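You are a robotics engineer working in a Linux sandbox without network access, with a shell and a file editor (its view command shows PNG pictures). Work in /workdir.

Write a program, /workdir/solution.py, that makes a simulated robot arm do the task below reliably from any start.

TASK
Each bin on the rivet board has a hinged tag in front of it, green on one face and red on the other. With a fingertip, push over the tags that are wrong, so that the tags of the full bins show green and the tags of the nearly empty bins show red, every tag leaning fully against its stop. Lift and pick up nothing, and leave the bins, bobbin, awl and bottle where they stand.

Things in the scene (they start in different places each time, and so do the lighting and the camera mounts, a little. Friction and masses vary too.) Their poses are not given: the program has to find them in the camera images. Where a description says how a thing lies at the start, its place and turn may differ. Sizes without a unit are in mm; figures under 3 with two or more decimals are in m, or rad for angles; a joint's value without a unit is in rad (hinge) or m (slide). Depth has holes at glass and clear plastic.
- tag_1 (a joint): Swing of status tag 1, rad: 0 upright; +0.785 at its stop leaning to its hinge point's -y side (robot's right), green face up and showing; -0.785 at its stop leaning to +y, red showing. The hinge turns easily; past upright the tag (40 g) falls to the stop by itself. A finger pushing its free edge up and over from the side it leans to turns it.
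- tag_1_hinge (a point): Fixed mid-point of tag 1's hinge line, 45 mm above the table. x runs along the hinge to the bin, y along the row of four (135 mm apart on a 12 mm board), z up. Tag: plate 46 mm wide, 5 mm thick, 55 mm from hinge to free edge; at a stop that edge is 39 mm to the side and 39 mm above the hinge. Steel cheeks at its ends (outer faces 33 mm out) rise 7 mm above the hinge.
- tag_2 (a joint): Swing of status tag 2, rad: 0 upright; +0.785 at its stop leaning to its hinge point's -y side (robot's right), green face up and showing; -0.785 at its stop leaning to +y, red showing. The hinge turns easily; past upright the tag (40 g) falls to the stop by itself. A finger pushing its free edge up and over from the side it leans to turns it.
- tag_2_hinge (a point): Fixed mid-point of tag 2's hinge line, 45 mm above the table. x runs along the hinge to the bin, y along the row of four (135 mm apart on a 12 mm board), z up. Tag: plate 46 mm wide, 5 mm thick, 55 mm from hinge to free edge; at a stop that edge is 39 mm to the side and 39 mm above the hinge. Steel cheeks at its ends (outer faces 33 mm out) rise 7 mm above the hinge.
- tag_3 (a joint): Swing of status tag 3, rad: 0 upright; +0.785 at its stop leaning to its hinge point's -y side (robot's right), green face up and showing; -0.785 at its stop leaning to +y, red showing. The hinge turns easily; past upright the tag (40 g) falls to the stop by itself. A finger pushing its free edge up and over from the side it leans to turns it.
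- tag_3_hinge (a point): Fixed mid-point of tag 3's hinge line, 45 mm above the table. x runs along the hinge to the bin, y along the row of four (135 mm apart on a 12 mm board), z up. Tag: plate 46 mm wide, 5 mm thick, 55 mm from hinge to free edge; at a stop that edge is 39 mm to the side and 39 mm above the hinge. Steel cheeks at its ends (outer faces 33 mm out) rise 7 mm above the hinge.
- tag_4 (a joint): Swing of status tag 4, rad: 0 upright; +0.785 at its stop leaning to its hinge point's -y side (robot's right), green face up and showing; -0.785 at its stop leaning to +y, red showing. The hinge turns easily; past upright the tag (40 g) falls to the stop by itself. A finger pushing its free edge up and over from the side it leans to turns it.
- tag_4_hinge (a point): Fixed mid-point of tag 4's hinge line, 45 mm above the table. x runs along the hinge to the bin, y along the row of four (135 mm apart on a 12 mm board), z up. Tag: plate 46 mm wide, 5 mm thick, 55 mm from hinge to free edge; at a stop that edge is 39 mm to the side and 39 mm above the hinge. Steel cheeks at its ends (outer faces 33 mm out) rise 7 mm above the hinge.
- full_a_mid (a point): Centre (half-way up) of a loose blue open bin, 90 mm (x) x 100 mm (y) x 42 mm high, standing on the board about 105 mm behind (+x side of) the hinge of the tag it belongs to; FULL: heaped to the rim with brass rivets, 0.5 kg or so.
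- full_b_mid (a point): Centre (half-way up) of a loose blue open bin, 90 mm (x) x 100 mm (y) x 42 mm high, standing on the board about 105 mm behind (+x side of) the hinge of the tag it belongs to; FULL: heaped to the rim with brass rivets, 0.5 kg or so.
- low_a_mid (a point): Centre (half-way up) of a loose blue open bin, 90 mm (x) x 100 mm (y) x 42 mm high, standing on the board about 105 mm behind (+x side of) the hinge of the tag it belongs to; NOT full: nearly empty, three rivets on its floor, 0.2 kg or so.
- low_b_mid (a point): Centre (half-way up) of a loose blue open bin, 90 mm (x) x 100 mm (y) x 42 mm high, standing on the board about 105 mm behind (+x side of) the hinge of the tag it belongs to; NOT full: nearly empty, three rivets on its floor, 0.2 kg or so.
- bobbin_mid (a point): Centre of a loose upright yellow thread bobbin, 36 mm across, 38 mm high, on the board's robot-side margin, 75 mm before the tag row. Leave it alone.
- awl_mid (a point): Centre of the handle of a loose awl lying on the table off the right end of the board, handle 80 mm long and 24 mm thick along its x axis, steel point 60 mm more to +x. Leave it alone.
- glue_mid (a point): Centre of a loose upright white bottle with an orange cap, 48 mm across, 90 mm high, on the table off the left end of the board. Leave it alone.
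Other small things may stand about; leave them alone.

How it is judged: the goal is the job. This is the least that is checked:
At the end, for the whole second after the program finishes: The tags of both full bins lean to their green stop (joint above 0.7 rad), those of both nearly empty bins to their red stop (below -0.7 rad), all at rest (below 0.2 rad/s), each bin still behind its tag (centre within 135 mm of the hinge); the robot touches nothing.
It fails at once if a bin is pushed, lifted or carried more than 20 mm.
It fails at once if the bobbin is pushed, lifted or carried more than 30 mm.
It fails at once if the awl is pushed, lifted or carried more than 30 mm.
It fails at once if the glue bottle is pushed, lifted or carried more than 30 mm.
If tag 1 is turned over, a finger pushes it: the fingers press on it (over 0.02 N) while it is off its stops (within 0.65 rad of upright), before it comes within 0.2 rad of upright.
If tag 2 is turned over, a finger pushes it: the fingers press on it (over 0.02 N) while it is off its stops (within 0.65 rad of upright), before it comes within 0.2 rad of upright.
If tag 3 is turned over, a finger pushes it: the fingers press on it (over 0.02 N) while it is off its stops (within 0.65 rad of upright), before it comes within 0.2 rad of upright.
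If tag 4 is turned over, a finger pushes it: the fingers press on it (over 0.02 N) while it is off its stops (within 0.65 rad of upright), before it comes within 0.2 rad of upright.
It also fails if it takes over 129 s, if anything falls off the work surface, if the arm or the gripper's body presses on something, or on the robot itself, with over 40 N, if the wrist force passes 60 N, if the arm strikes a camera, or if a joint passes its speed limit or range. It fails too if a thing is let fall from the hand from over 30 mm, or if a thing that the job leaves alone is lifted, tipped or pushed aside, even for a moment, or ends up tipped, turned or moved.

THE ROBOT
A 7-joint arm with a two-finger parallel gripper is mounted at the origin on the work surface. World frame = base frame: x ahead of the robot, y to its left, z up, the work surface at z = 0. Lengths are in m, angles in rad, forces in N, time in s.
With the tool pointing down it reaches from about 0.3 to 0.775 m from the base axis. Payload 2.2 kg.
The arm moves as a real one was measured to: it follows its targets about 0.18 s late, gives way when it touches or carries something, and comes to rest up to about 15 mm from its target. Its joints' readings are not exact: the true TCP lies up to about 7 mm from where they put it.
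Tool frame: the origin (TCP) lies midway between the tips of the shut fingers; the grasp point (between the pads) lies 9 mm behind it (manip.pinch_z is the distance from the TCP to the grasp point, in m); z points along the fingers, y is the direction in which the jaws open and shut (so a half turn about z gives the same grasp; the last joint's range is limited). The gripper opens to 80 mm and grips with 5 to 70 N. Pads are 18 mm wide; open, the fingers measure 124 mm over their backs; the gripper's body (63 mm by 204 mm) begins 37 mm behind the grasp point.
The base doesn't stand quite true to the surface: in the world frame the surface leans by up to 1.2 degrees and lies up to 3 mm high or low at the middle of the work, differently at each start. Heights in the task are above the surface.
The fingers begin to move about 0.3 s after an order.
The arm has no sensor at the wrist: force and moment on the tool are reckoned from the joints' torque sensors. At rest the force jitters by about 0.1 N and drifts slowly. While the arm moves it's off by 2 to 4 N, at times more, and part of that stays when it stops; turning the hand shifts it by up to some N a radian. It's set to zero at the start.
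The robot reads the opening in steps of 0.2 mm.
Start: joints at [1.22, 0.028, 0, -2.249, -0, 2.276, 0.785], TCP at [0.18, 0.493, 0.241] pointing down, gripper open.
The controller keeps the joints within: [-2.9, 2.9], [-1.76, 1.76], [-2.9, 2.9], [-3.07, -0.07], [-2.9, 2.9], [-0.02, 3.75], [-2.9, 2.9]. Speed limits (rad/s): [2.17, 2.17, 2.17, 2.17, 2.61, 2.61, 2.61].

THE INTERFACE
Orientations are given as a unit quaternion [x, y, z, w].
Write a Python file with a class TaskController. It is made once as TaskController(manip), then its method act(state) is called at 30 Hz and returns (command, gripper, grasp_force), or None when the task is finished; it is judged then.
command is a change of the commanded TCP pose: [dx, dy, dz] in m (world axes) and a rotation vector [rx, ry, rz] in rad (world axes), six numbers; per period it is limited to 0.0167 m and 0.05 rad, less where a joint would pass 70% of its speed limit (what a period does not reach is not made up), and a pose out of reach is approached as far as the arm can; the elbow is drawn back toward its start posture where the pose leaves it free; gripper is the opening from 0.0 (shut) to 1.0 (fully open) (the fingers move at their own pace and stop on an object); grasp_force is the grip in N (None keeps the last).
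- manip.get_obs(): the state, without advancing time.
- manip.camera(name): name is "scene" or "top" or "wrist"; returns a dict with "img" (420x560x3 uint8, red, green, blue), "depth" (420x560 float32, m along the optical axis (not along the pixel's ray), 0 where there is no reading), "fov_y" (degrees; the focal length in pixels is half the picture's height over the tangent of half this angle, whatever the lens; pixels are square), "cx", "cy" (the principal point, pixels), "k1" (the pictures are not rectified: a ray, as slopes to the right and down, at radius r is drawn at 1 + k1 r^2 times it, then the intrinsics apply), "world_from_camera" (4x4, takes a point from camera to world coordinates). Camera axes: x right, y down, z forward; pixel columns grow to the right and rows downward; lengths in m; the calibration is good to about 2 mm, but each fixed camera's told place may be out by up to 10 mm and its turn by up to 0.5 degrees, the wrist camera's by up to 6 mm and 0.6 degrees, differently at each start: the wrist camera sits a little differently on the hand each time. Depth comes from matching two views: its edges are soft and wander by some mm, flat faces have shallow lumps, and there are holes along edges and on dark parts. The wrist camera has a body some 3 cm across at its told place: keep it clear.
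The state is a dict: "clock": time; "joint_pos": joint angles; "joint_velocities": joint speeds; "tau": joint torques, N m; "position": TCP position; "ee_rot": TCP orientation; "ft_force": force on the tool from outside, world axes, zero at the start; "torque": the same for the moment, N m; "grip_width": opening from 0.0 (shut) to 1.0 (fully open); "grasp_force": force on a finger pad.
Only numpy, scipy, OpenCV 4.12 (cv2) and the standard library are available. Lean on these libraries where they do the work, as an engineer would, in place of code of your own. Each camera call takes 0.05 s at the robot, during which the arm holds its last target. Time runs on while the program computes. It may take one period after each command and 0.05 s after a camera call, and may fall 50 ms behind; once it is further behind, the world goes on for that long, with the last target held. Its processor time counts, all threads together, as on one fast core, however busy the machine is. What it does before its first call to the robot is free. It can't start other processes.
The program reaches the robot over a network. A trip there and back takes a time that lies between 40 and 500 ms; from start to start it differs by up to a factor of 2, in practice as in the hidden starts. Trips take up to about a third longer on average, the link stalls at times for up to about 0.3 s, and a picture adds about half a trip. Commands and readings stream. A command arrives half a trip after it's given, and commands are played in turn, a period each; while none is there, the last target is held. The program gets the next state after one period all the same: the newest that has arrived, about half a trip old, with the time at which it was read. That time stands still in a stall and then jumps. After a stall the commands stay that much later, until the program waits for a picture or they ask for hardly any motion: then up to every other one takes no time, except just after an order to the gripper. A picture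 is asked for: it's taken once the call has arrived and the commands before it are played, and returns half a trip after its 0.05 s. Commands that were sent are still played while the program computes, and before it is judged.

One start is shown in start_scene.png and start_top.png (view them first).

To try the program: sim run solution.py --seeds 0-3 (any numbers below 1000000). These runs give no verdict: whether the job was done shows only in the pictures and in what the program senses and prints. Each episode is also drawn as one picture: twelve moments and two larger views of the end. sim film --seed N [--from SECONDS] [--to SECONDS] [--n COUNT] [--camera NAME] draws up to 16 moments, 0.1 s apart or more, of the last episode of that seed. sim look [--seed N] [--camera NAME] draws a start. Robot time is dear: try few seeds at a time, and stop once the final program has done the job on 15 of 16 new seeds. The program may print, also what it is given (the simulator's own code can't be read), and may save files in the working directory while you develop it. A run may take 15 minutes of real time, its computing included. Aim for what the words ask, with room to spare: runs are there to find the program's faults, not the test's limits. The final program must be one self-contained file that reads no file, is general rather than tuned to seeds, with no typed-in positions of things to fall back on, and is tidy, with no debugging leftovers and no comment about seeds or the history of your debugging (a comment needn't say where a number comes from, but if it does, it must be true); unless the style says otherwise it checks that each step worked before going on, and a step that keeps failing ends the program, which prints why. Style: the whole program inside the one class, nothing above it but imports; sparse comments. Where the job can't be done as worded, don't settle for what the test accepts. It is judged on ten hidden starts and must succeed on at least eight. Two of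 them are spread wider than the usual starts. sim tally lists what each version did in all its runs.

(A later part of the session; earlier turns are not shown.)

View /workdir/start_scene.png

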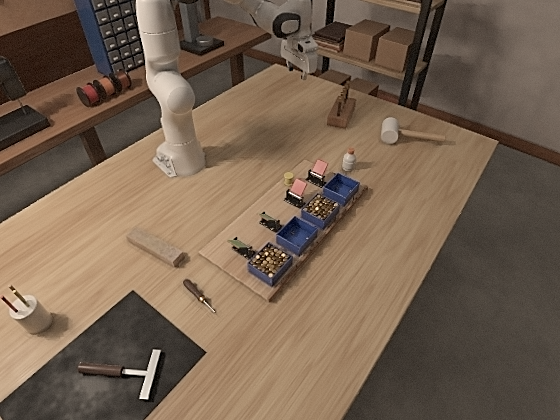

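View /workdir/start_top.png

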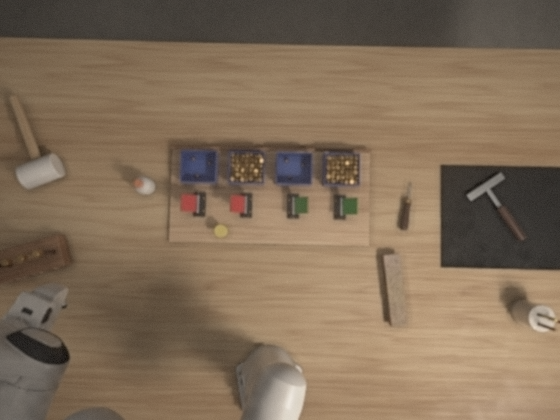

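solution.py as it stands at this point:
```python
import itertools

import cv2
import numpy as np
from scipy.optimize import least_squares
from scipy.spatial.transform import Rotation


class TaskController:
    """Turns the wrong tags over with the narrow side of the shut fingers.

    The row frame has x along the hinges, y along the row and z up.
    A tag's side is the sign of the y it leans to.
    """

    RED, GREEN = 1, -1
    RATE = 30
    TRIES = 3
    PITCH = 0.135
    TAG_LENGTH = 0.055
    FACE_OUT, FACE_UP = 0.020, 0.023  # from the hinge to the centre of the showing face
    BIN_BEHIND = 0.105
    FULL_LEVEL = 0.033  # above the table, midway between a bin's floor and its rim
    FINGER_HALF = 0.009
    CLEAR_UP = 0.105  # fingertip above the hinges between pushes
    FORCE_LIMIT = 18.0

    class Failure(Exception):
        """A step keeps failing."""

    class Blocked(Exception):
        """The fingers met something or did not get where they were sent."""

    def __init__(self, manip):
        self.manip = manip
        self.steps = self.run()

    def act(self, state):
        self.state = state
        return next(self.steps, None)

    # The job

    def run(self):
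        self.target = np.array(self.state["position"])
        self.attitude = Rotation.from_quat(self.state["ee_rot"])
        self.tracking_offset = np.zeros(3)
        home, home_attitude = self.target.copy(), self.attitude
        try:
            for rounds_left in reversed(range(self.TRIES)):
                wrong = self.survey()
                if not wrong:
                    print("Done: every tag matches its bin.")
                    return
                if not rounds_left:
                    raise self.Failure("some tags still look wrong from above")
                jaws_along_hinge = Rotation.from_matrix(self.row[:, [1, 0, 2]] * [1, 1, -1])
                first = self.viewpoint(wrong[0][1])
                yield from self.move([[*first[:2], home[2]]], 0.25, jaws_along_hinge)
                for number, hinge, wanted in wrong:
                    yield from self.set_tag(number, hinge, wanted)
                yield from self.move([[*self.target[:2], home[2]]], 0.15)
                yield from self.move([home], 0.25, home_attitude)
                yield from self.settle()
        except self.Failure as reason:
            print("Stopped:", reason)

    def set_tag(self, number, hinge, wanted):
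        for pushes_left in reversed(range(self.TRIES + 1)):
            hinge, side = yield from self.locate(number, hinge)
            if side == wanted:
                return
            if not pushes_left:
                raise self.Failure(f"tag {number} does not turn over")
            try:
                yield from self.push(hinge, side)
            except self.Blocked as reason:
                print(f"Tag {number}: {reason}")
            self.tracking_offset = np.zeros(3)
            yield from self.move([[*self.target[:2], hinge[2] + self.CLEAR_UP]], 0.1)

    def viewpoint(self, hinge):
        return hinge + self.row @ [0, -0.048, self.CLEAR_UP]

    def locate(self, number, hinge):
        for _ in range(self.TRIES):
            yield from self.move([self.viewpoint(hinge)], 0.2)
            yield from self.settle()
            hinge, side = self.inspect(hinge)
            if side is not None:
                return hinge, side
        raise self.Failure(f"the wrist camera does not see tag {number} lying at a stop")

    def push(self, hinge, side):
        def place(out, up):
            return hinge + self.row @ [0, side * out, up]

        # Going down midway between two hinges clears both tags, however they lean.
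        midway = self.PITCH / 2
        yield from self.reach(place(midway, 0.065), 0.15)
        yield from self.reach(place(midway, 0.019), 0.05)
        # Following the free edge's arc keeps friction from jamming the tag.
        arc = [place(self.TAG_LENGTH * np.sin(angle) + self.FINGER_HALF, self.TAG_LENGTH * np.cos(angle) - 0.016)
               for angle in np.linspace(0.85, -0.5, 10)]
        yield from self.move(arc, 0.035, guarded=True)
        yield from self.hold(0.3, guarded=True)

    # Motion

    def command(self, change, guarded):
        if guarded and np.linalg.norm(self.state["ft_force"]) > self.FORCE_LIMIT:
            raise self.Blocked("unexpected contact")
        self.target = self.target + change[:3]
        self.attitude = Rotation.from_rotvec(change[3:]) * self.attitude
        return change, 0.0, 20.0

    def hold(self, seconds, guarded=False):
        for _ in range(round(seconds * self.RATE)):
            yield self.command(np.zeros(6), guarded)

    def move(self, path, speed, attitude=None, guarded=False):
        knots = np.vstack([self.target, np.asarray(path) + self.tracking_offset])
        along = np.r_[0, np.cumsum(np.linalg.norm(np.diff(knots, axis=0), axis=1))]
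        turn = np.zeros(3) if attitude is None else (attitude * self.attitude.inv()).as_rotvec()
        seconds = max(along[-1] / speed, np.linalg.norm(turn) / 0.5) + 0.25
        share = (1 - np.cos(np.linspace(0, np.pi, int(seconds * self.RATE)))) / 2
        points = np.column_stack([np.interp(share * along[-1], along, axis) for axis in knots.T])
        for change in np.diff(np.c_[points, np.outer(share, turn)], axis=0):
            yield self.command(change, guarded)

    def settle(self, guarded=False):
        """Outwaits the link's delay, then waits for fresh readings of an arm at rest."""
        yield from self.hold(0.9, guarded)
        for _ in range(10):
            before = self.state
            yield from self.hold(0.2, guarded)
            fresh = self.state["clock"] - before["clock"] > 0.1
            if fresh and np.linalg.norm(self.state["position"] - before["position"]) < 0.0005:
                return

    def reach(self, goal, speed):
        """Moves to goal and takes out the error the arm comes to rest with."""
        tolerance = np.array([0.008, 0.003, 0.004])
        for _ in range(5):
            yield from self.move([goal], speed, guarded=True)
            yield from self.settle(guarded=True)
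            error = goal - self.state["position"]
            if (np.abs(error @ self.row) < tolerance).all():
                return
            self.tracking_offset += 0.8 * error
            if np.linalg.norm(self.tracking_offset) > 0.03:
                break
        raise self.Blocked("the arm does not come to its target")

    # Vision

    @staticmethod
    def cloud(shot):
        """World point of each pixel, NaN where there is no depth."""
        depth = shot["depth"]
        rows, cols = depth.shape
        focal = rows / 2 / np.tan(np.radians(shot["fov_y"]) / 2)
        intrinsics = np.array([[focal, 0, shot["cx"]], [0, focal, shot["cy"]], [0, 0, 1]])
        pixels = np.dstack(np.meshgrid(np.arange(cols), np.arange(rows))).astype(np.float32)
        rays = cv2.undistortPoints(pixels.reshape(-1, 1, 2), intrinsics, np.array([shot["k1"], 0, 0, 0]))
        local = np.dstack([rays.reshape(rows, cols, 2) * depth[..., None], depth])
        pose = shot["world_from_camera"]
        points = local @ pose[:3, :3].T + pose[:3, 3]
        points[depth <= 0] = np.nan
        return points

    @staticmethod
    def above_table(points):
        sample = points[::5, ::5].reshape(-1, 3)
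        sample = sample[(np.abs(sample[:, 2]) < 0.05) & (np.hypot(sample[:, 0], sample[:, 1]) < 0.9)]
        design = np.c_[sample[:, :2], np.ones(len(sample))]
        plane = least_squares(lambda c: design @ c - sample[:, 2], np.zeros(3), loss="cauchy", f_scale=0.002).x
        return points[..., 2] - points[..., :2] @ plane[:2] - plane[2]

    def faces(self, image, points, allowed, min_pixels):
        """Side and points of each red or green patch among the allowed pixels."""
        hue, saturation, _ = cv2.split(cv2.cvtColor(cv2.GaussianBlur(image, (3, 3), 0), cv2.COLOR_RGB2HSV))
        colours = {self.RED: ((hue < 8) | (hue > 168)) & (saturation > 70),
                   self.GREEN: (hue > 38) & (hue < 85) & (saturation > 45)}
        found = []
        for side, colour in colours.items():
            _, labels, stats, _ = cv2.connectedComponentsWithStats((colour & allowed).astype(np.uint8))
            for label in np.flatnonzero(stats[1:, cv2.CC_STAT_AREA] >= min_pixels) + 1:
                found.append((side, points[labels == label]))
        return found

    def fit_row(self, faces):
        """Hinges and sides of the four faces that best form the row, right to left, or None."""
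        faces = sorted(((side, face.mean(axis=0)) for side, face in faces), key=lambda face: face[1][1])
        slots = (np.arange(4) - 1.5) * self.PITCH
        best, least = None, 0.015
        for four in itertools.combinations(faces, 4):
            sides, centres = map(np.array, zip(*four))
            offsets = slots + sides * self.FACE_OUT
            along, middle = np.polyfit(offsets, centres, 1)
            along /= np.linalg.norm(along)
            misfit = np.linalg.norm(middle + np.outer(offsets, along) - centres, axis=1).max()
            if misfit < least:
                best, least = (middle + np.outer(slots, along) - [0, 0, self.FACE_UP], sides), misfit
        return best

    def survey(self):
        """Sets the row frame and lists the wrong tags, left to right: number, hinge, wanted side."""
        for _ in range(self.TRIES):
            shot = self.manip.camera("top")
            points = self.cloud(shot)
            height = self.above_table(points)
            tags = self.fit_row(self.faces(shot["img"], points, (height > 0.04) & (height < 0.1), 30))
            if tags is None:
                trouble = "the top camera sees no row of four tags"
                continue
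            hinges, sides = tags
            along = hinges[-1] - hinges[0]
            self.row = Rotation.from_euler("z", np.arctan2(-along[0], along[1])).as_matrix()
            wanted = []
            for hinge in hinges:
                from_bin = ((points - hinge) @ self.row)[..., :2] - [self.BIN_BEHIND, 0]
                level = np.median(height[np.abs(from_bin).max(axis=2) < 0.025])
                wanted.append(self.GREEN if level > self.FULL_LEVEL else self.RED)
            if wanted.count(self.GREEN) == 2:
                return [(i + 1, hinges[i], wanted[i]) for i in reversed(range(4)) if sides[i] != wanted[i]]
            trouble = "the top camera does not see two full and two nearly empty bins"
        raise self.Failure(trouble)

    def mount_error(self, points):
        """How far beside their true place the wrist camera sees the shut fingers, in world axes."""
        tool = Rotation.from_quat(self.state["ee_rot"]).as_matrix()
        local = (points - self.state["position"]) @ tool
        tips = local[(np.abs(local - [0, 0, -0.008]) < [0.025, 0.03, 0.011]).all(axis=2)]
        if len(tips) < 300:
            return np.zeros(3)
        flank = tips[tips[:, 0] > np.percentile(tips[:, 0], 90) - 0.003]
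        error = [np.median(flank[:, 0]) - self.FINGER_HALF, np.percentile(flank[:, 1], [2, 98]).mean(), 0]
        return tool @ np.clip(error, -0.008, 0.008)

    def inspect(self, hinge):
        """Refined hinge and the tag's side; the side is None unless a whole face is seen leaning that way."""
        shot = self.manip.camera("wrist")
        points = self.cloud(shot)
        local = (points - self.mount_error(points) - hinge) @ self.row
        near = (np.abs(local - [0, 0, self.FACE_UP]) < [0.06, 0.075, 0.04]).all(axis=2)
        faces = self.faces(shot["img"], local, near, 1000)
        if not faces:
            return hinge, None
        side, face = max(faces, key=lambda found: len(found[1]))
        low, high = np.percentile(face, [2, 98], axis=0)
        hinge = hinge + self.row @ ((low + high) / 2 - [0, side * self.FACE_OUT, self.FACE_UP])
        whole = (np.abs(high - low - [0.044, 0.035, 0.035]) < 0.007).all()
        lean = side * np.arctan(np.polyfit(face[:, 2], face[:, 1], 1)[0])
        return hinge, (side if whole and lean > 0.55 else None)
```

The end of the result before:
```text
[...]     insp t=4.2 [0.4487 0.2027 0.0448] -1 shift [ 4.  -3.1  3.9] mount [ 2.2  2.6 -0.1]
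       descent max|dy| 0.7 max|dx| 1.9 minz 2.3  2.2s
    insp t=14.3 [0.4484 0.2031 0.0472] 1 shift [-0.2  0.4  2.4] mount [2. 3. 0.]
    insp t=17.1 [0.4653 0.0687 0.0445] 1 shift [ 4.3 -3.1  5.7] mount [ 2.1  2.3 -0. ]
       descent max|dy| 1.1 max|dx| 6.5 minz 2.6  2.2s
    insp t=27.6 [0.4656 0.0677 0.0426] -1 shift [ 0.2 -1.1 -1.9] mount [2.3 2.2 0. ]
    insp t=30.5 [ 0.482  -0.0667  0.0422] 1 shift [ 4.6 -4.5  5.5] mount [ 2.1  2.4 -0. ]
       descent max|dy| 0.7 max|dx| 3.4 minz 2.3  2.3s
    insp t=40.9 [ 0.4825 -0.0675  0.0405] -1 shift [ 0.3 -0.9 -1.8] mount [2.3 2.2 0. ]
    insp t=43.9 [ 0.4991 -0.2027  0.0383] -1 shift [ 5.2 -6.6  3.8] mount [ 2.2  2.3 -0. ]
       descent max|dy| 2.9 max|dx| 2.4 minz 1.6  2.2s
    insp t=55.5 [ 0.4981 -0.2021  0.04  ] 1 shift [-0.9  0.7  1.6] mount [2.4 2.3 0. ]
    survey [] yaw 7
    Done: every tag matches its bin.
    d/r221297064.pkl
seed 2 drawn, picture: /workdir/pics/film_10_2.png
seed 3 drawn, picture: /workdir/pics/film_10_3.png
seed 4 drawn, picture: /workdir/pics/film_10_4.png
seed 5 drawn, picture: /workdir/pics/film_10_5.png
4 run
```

```bash
cd /workdir; sim film --seed 2 --from 8 --to 13 --n 16 --camera wrist
```

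View /workdir/pics/film_10_4.png

```text
picture: /workdir/pics/part_0_2.png
```

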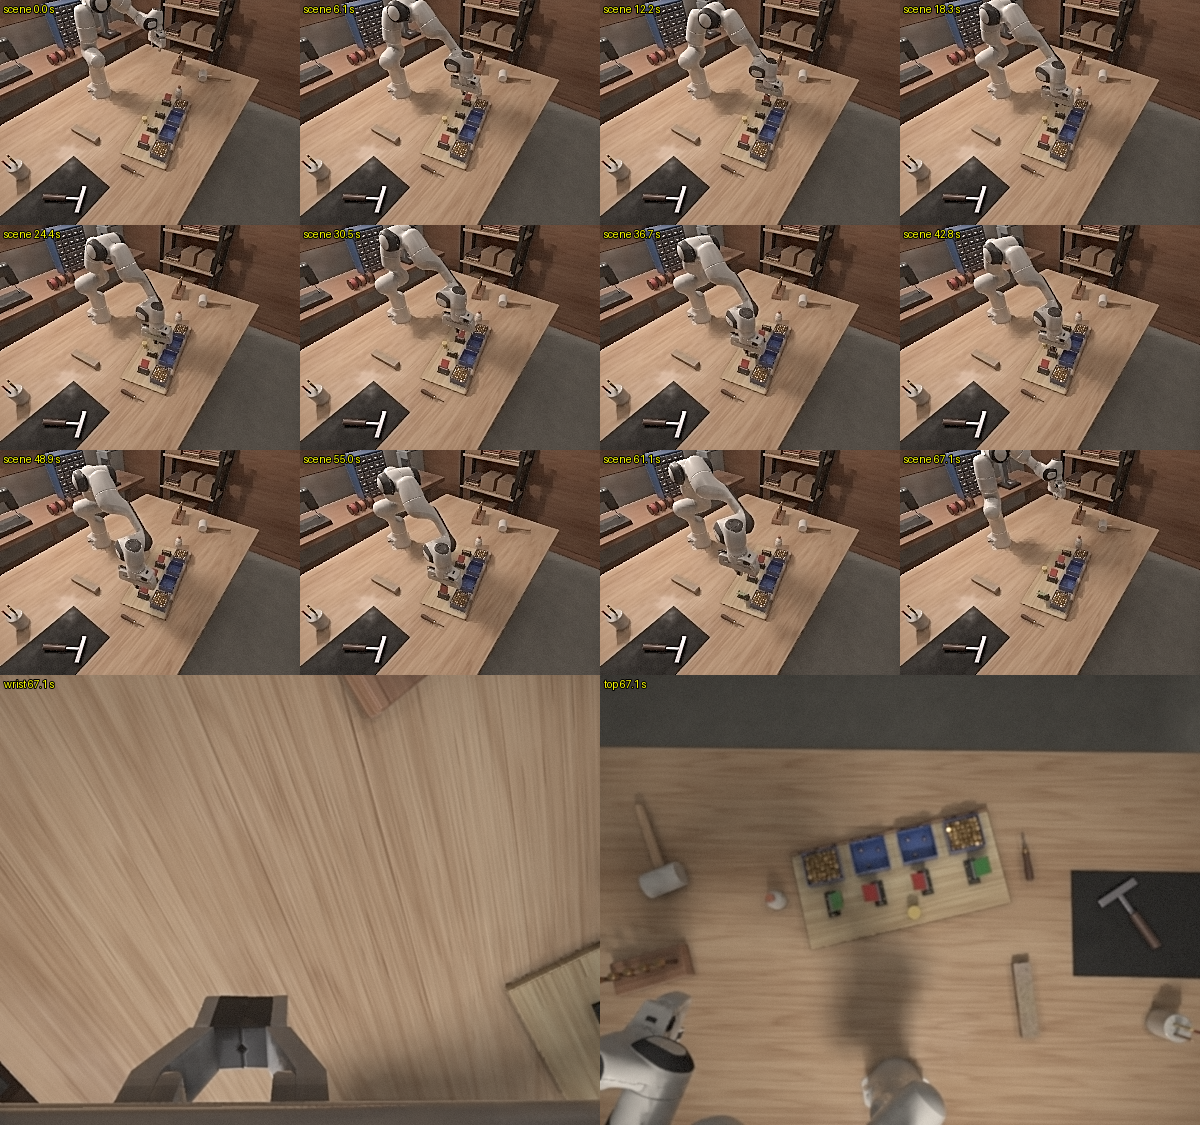

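```bash
cd /workdir; cat > w.py <<'E'
import pickle,sys,cv2,numpy as np,glob
from scipy.spatial.transform import Rotation as R
rows=[]
for f in sorted(glob.glob('d/r*.pkl')):
  shots,log=pickle.load(open(f,'rb'))
  w=[s for s in shots if s[0]=='wrist']
  n,c,st,i=w[0]; T=R.from_quat(st['ee_rot']).as_matrix(); M=c['world_from_camera']
  print(f,((M[:3,3]-st['position'])@T).round(3),(M[:3,2]@T).round(2),(M[:3,0]@T).round(2),round(c['fov_y'],1))
  rows.append(np.hstack([x[1]['img'][...,::-1] for x in w[:2]]))
cv2.imwrite('a.png',np.vstack(rows[-4:]))
E
python3 w.py
```

View /workdir/a.png

View /workdir/pics/part_0_2.png

```text
d/r221280461.pkl [ 0.083  0.019 -0.092] [-0.38 -0.    0.93] [-0.  1.  0.] 67.6
d/r221296501.pkl [ 0.083  0.019 -0.092] [-0.38 -0.    0.93] [-0.  1.  0.] 67.6
d/r221297064.pkl [ 0.083  0.019 -0.092] [-0.38 -0.    0.92] [-0.  1.  0.] 67.6
d/r221297273.pkl [ 0.084  0.019 -0.092] [-0.37 -0.    0.93] [-0.  1. -0.] 67.6
```

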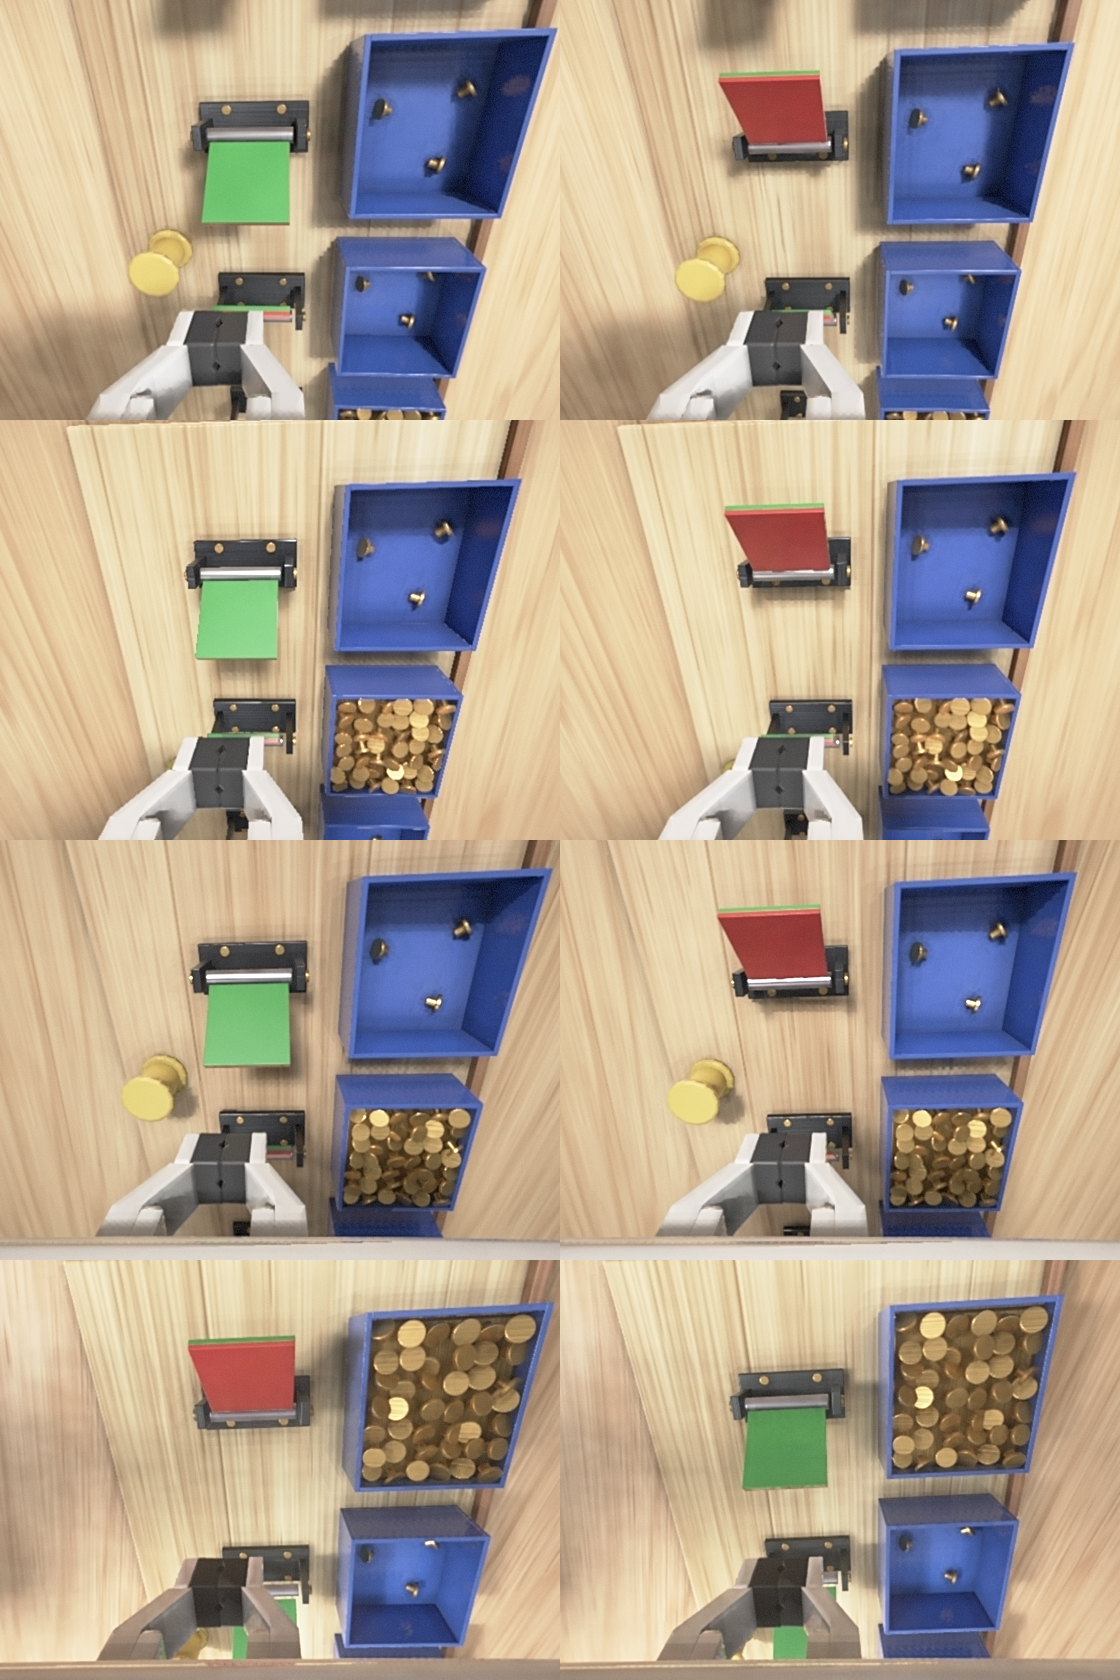

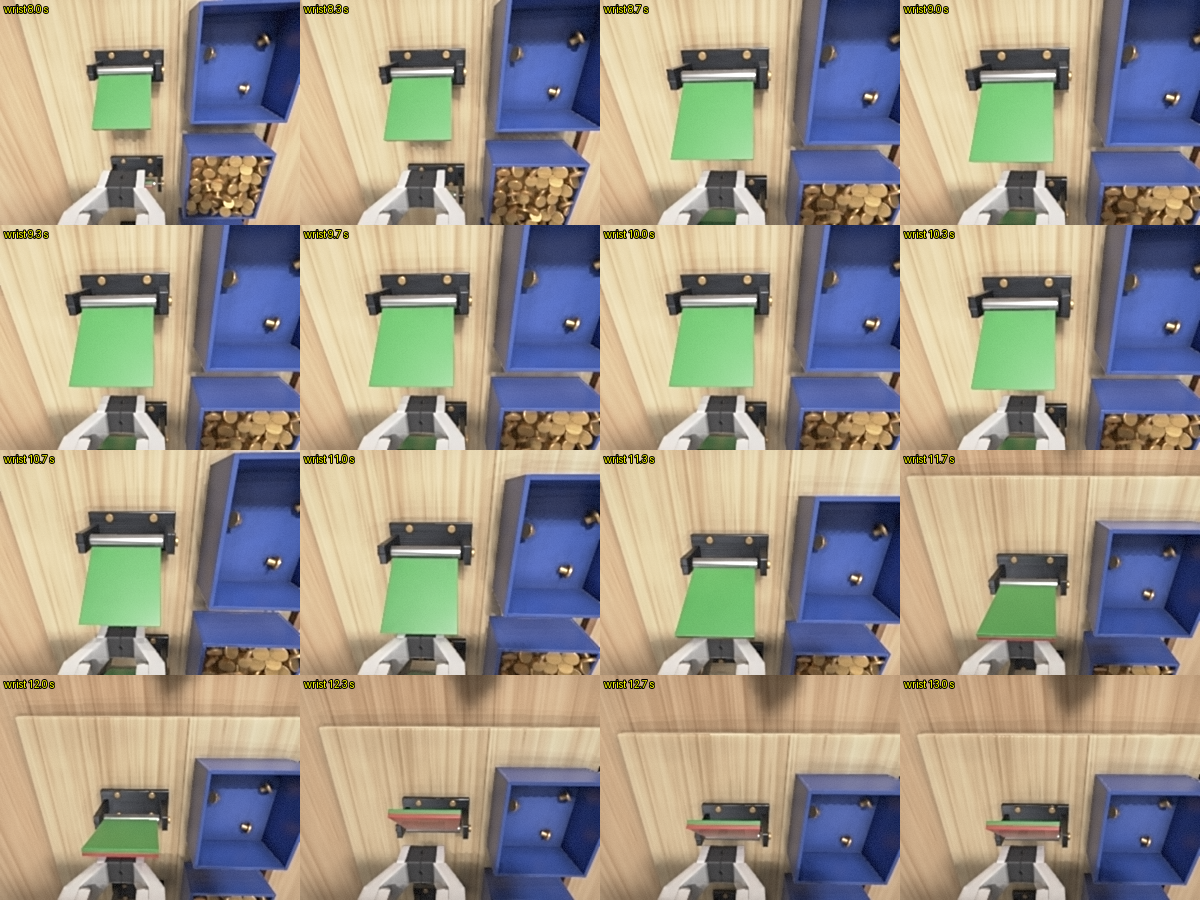

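```bash
cd /workdir; cat > m.py <<'E'
import pickle,sys,cv2,numpy as np,glob
from solution import TaskController as T
t=T(None)
for f in sorted(glob.glob('d/r*.pkl')):
  shots,log=pickle.load(open(f,'rb'))
  S={}
  for n,c,st,i in shots:
    P=T.cloud(c); hsv=cv2.cvtColor(cv2.GaussianBlur(c['img'],(3,3),0),cv2.COLOR_RGB2HSV).astype(int)
    hsv[...,0]=(hsv[...,0]+30)%180-30
    z=T.above_table(P) if n=='top' else P[...,2]
    for side,p in t.faces(c['img'],hsv,(z>.045)&(z<.1),30 if n=='top' else 3000):
        S.setdefault((n,side),[]).append([len(p),np.percentile(p[:,0],95),np.percentile(p[:,1],10),np.median(p[:,2])])
  F=np.array([np.linalg.norm(l[0]['ft_force']) for l in log]); Z=np.array([l[0]['position'][2] for l in log])
  print(f,'Fmax %.1f low %.1f'%(F.max(),F[Z<.1].max()), 'at z %.3f'%Z[F.argmax()])
  for k,v in sorted(S.items()): v=np.array(v);print('   ',k,len(v),'minpix',v[:,0].min(),'hue95max',v[:,1].max(),'sat10min',v[:,2].min(),'val',v[:,3].min(),v[:,3].max())
E
python3 m.py
```

```text
d/r221280461.pkl Fmax 6.7 low 5.3 at z 0.104
    ('top', -1) 4 minpix 169.0 hue95max 58.0 sat10min 59.6 val 110.0 118.0
    ('top', 1) 4 minpix 174.0 hue95max 7.0 sat10min 98.3 val 91.0 99.0
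    ('wrist', -1) 2 minpix 6085.0 hue95max 60.0 sat10min 93.0 val 160.0 196.0
    ('wrist', 1) 2 minpix 5973.0 hue95max 3.0 sat10min 142.0 val 118.0 158.0
d/r221296501.pkl Fmax 5.9 low 5.9 at z 0.073
    ('top', -1) 4 minpix 179.0 hue95max 57.0 sat10min 64.0 val 109.0 114.0
    ('top', 1) 4 minpix 165.0 hue95max 7.0 sat10min 92.0 val 82.0 94.0
    ('wrist', -1) 4 minpix 5990.0 hue95max 60.0 sat10min 73.0 val 186.0 218.0
    ('wrist', 1) 4 minpix 4503.0 hue95max 4.0 sat10min 133.0 val 119.0 158.0
d/r221297064.pkl Fmax 6.3 low 6.3 at z 0.068
    ('top', -1) 4 minpix 184.0 hue95max 58.89999999999998 sat10min 69.3 val 114.0 123.0
    ('top', 1) 4 minpix 164.0 hue95max 7.0 sat10min 100.5 val 90.0 101.0
    ('wrist', -1) 4 minpix 5980.0 hue95max 60.0 sat10min 75.0 val 184.0 194.0
    ('wrist', 1) 4 minpix 5656.0 hue95max 3.0 sat10min 135.0 val 114.0 150.0
d/r221297273.pkl Fmax 6.9 low 6.6 at z 0.240
    ('top', -1) 4 minpix 173.0 hue95max 58.0 sat10min 63.4 val 80.0 107.0
    ('top', 1) 4 minpix 173.0 hue95max 7.0 sat10min 100.2 val 97.0 126.0
    ('wrist', -1) 4 minpix 6129.0 hue95max 60.0 sat10min 95.80000000000007 val 145.0 172.0
    ('wrist', 1) 4 minpix 5592.0 hue95max 3.0 sat10min 141.0 val 157.0 185.0
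```

```bash
cd /workdir; sed -i 's/(saturation > 45)/(saturation > 35)/' solution.py; sim run solution.py --seeds 100-107
```

```text
seed 100: ran (36.18 s, 0.07 s of it while the program computed)
  peaks (forces smoothed over 0.04 s; joint_speed as a share of its limit): {'wrist_N': 2.02, 'joint_speed': 0.39}
  printed:
    Done: every tag matches its bin.
seed 101: ran (61.73 s, 0.12 s of it while the program computed)
  peaks (forces smoothed over 0.04 s; joint_speed as a share of its limit): {'wrist_N': 5.66, 'joint_speed': 0.35}
  printed:
    Done: every tag matches its bin.
seed 102: ran (61.86 s, 0.13 s of it while the program computed)
  peaks (forces smoothed over 0.04 s; joint_speed as a share of its limit): {'wrist_N': 4.93, 'joint_speed': 0.35}
  printed:
    Done: every tag matches its bin.
seed 103: ran (36.55 s, 0.12 s of it while the program computed)
  peaks (forces smoothed over 0.04 s; joint_speed as a share of its limit): {'wrist_N': 2.78, 'joint_speed': 0.35}
  printed:
    Done: every tag matches its bin.
seed 104: ran (67.71 s, 0.05 s of it while the program computed)
  peaks (forces smoothed over 0.04 s; joint_speed as a share of its limit): {'wrist_N': 2.8, 'joint_speed': 0.49}
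  printed:
    Done: every tag matches its bin.
seed 105: ran (65.78 s, 0.06 s of it while the program computed)
  peaks (forces smoothed over 0.04 s; joint_speed as a share of its limit): {'wrist_N': 3.7, 'joint_speed': 0.37}
  printed:
    Done: every tag matches its bin.
seed 106: ran (68.54 s, 0.06 s of it while the program computed)
  peaks (forces smoothed over 0.04 s; joint_speed as a share of its limit): {'wrist_N': 2.7, 'joint_speed': 0.35}
  printed:
    Done: every tag matches its bin.
seed 107: ran (39.52 s, 0.13 s of it while the program computed)
  peaks (forces smoothed over 0.04 s; joint_speed as a share of its limit): {'wrist_N': 4.8, 'joint_speed': 0.35}
  printed:
    Done: every tag matches its bin.
seed 100 drawn, picture: /workdir/pics/film_18_100.png
seed 101 drawn, picture: /workdir/pics/film_18_101.png
seed 102 drawn, picture: /workdir/pics/film_18_102.png
seed 103 drawn, picture: /workdir/pics/film_18_103.png
seed 104 drawn, picture: /workdir/pics/film_18_104.png
seed 105 drawn, picture: /workdir/pics/film_18_105.png
seed 106 drawn, picture: /workdir/pics/film_18_106.png
seed 107 drawn, picture: /workdir/pics/film_18_107.png
8 run
```

```bash
cd /workdir; sim run solution.py --seeds 108-115 | grep -v drawn; cat > e.py <<'E'
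import cv2,glob,numpy as np
t=[]
for s in range(100,116):
    im=cv2.imread(glob.glob(f'pics/film_*_{s}.png')[0])
    c=cv2.resize(im[775:1005,700:1100],None,fx=1.1,fy=1.1); cv2.putText(c,str(s),(5,20),0,.7,(255,255,255),2); t.append(c)
cv2.imwrite('a.png',np.vstack([np.hstack(t[i:i+4]) for i in range(0,16,4)]))
E
python3 e.py; sim tally
```

View /workdir/a.png

```text
seed 108: ran (68.86 s, 0.14 s of it while the program computed)
  peaks (forces smoothed over 0.04 s; joint_speed as a share of its limit): {'wrist_N': 3.1, 'joint_speed': 0.35}
  printed:
    Done: every tag matches its bin.
seed 109: ran (66.7 s, 0.14 s of it while the program computed)
  peaks (forces smoothed over 0.04 s; joint_speed as a share of its limit): {'wrist_N': 5.64, 'joint_speed': 0.47}
  printed:
    Done: every tag matches its bin.
seed 110: ran (38.28 s, 0.08 s of it while the program computed)
  peaks (forces smoothed over 0.04 s; joint_speed as a share of its limit): {'wrist_N': 3.6, 'joint_speed': 0.49}
  printed:
    Done: every tag matches its bin.
seed 111: ran (39.44 s, 0.08 s of it while the program computed)
  peaks (forces smoothed over 0.04 s; joint_speed as a share of its limit): {'wrist_N': 4.58, 'joint_speed': 0.34}
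  printed:
    Done: every tag matches its bin.
seed 112: ran (66.83 s, 0.06 s of it while the program computed)
  peaks (forces smoothed over 0.04 s; joint_speed as a share of its limit): {'wrist_N': 3.24, 'joint_speed': 0.36}
  printed:
    Done: every tag matches its bin.
seed 113: ran (35.33 s, 0.14 s of it while the program computed)
  peaks (forces smoothed over 0.04 s; joint_speed as a share of its limit): {'wrist_N': 3.74, 'joint_speed': 0.41}
  printed:
    Done: every tag matches its bin.
seed 114: ran (61.45 s, 0.14 s of it while the program computed)
  peaks (forces smoothed over 0.04 s; joint_speed as a share of its limit): {'wrist_N': 3.05, 'joint_speed': 0.34}
  printed:
    Done: every tag matches its bin.
seed 115: ran (63.67 s, 0.1 s of it while the program computed)
  peaks (forces smoothed over 0.04 s; joint_speed as a share of its limit): {'wrist_N': 5.55, 'joint_speed': 0.37}
  printed:
    Done: every tag matches its bin.
8 run
version 1, grab.py: 4 runs, on seeds 0-3; peak wrist force 0 N, highest fall 0 mm, largest shift of a thing to be left alone 0 mm
version 2, dbg.py: 2 runs, on seeds 0-1; peak wrist force 4 N, highest fall 0 mm, largest shift of a thing to be left alone 0 mm
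version 3, dbg.py: 4 runs, on seeds 2-5; peak wrist force 5 N, highest fall 0 mm, largest shift of a thing to be left alone 0 mm
version 4, solution.py as it stands: 16 runs, on seeds 100-115; peak wrist force 6 N, highest fall 0 mm, largest shift of a thing to be left alone 0 mm
```

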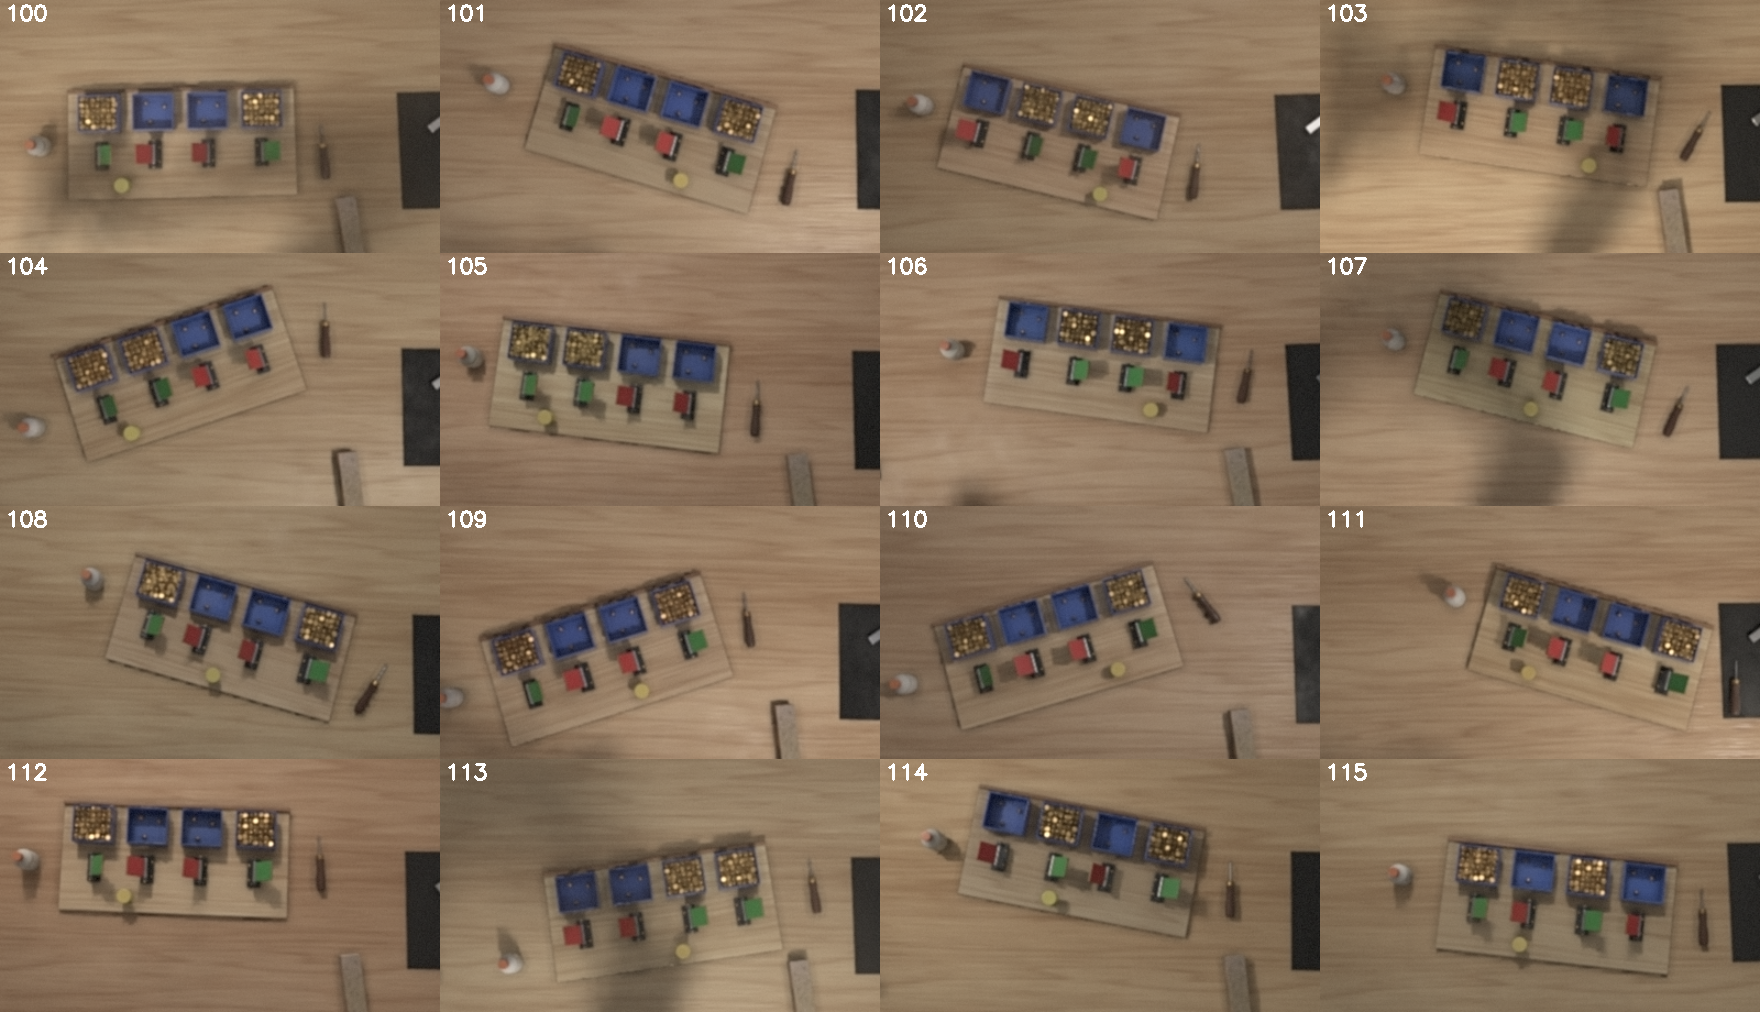

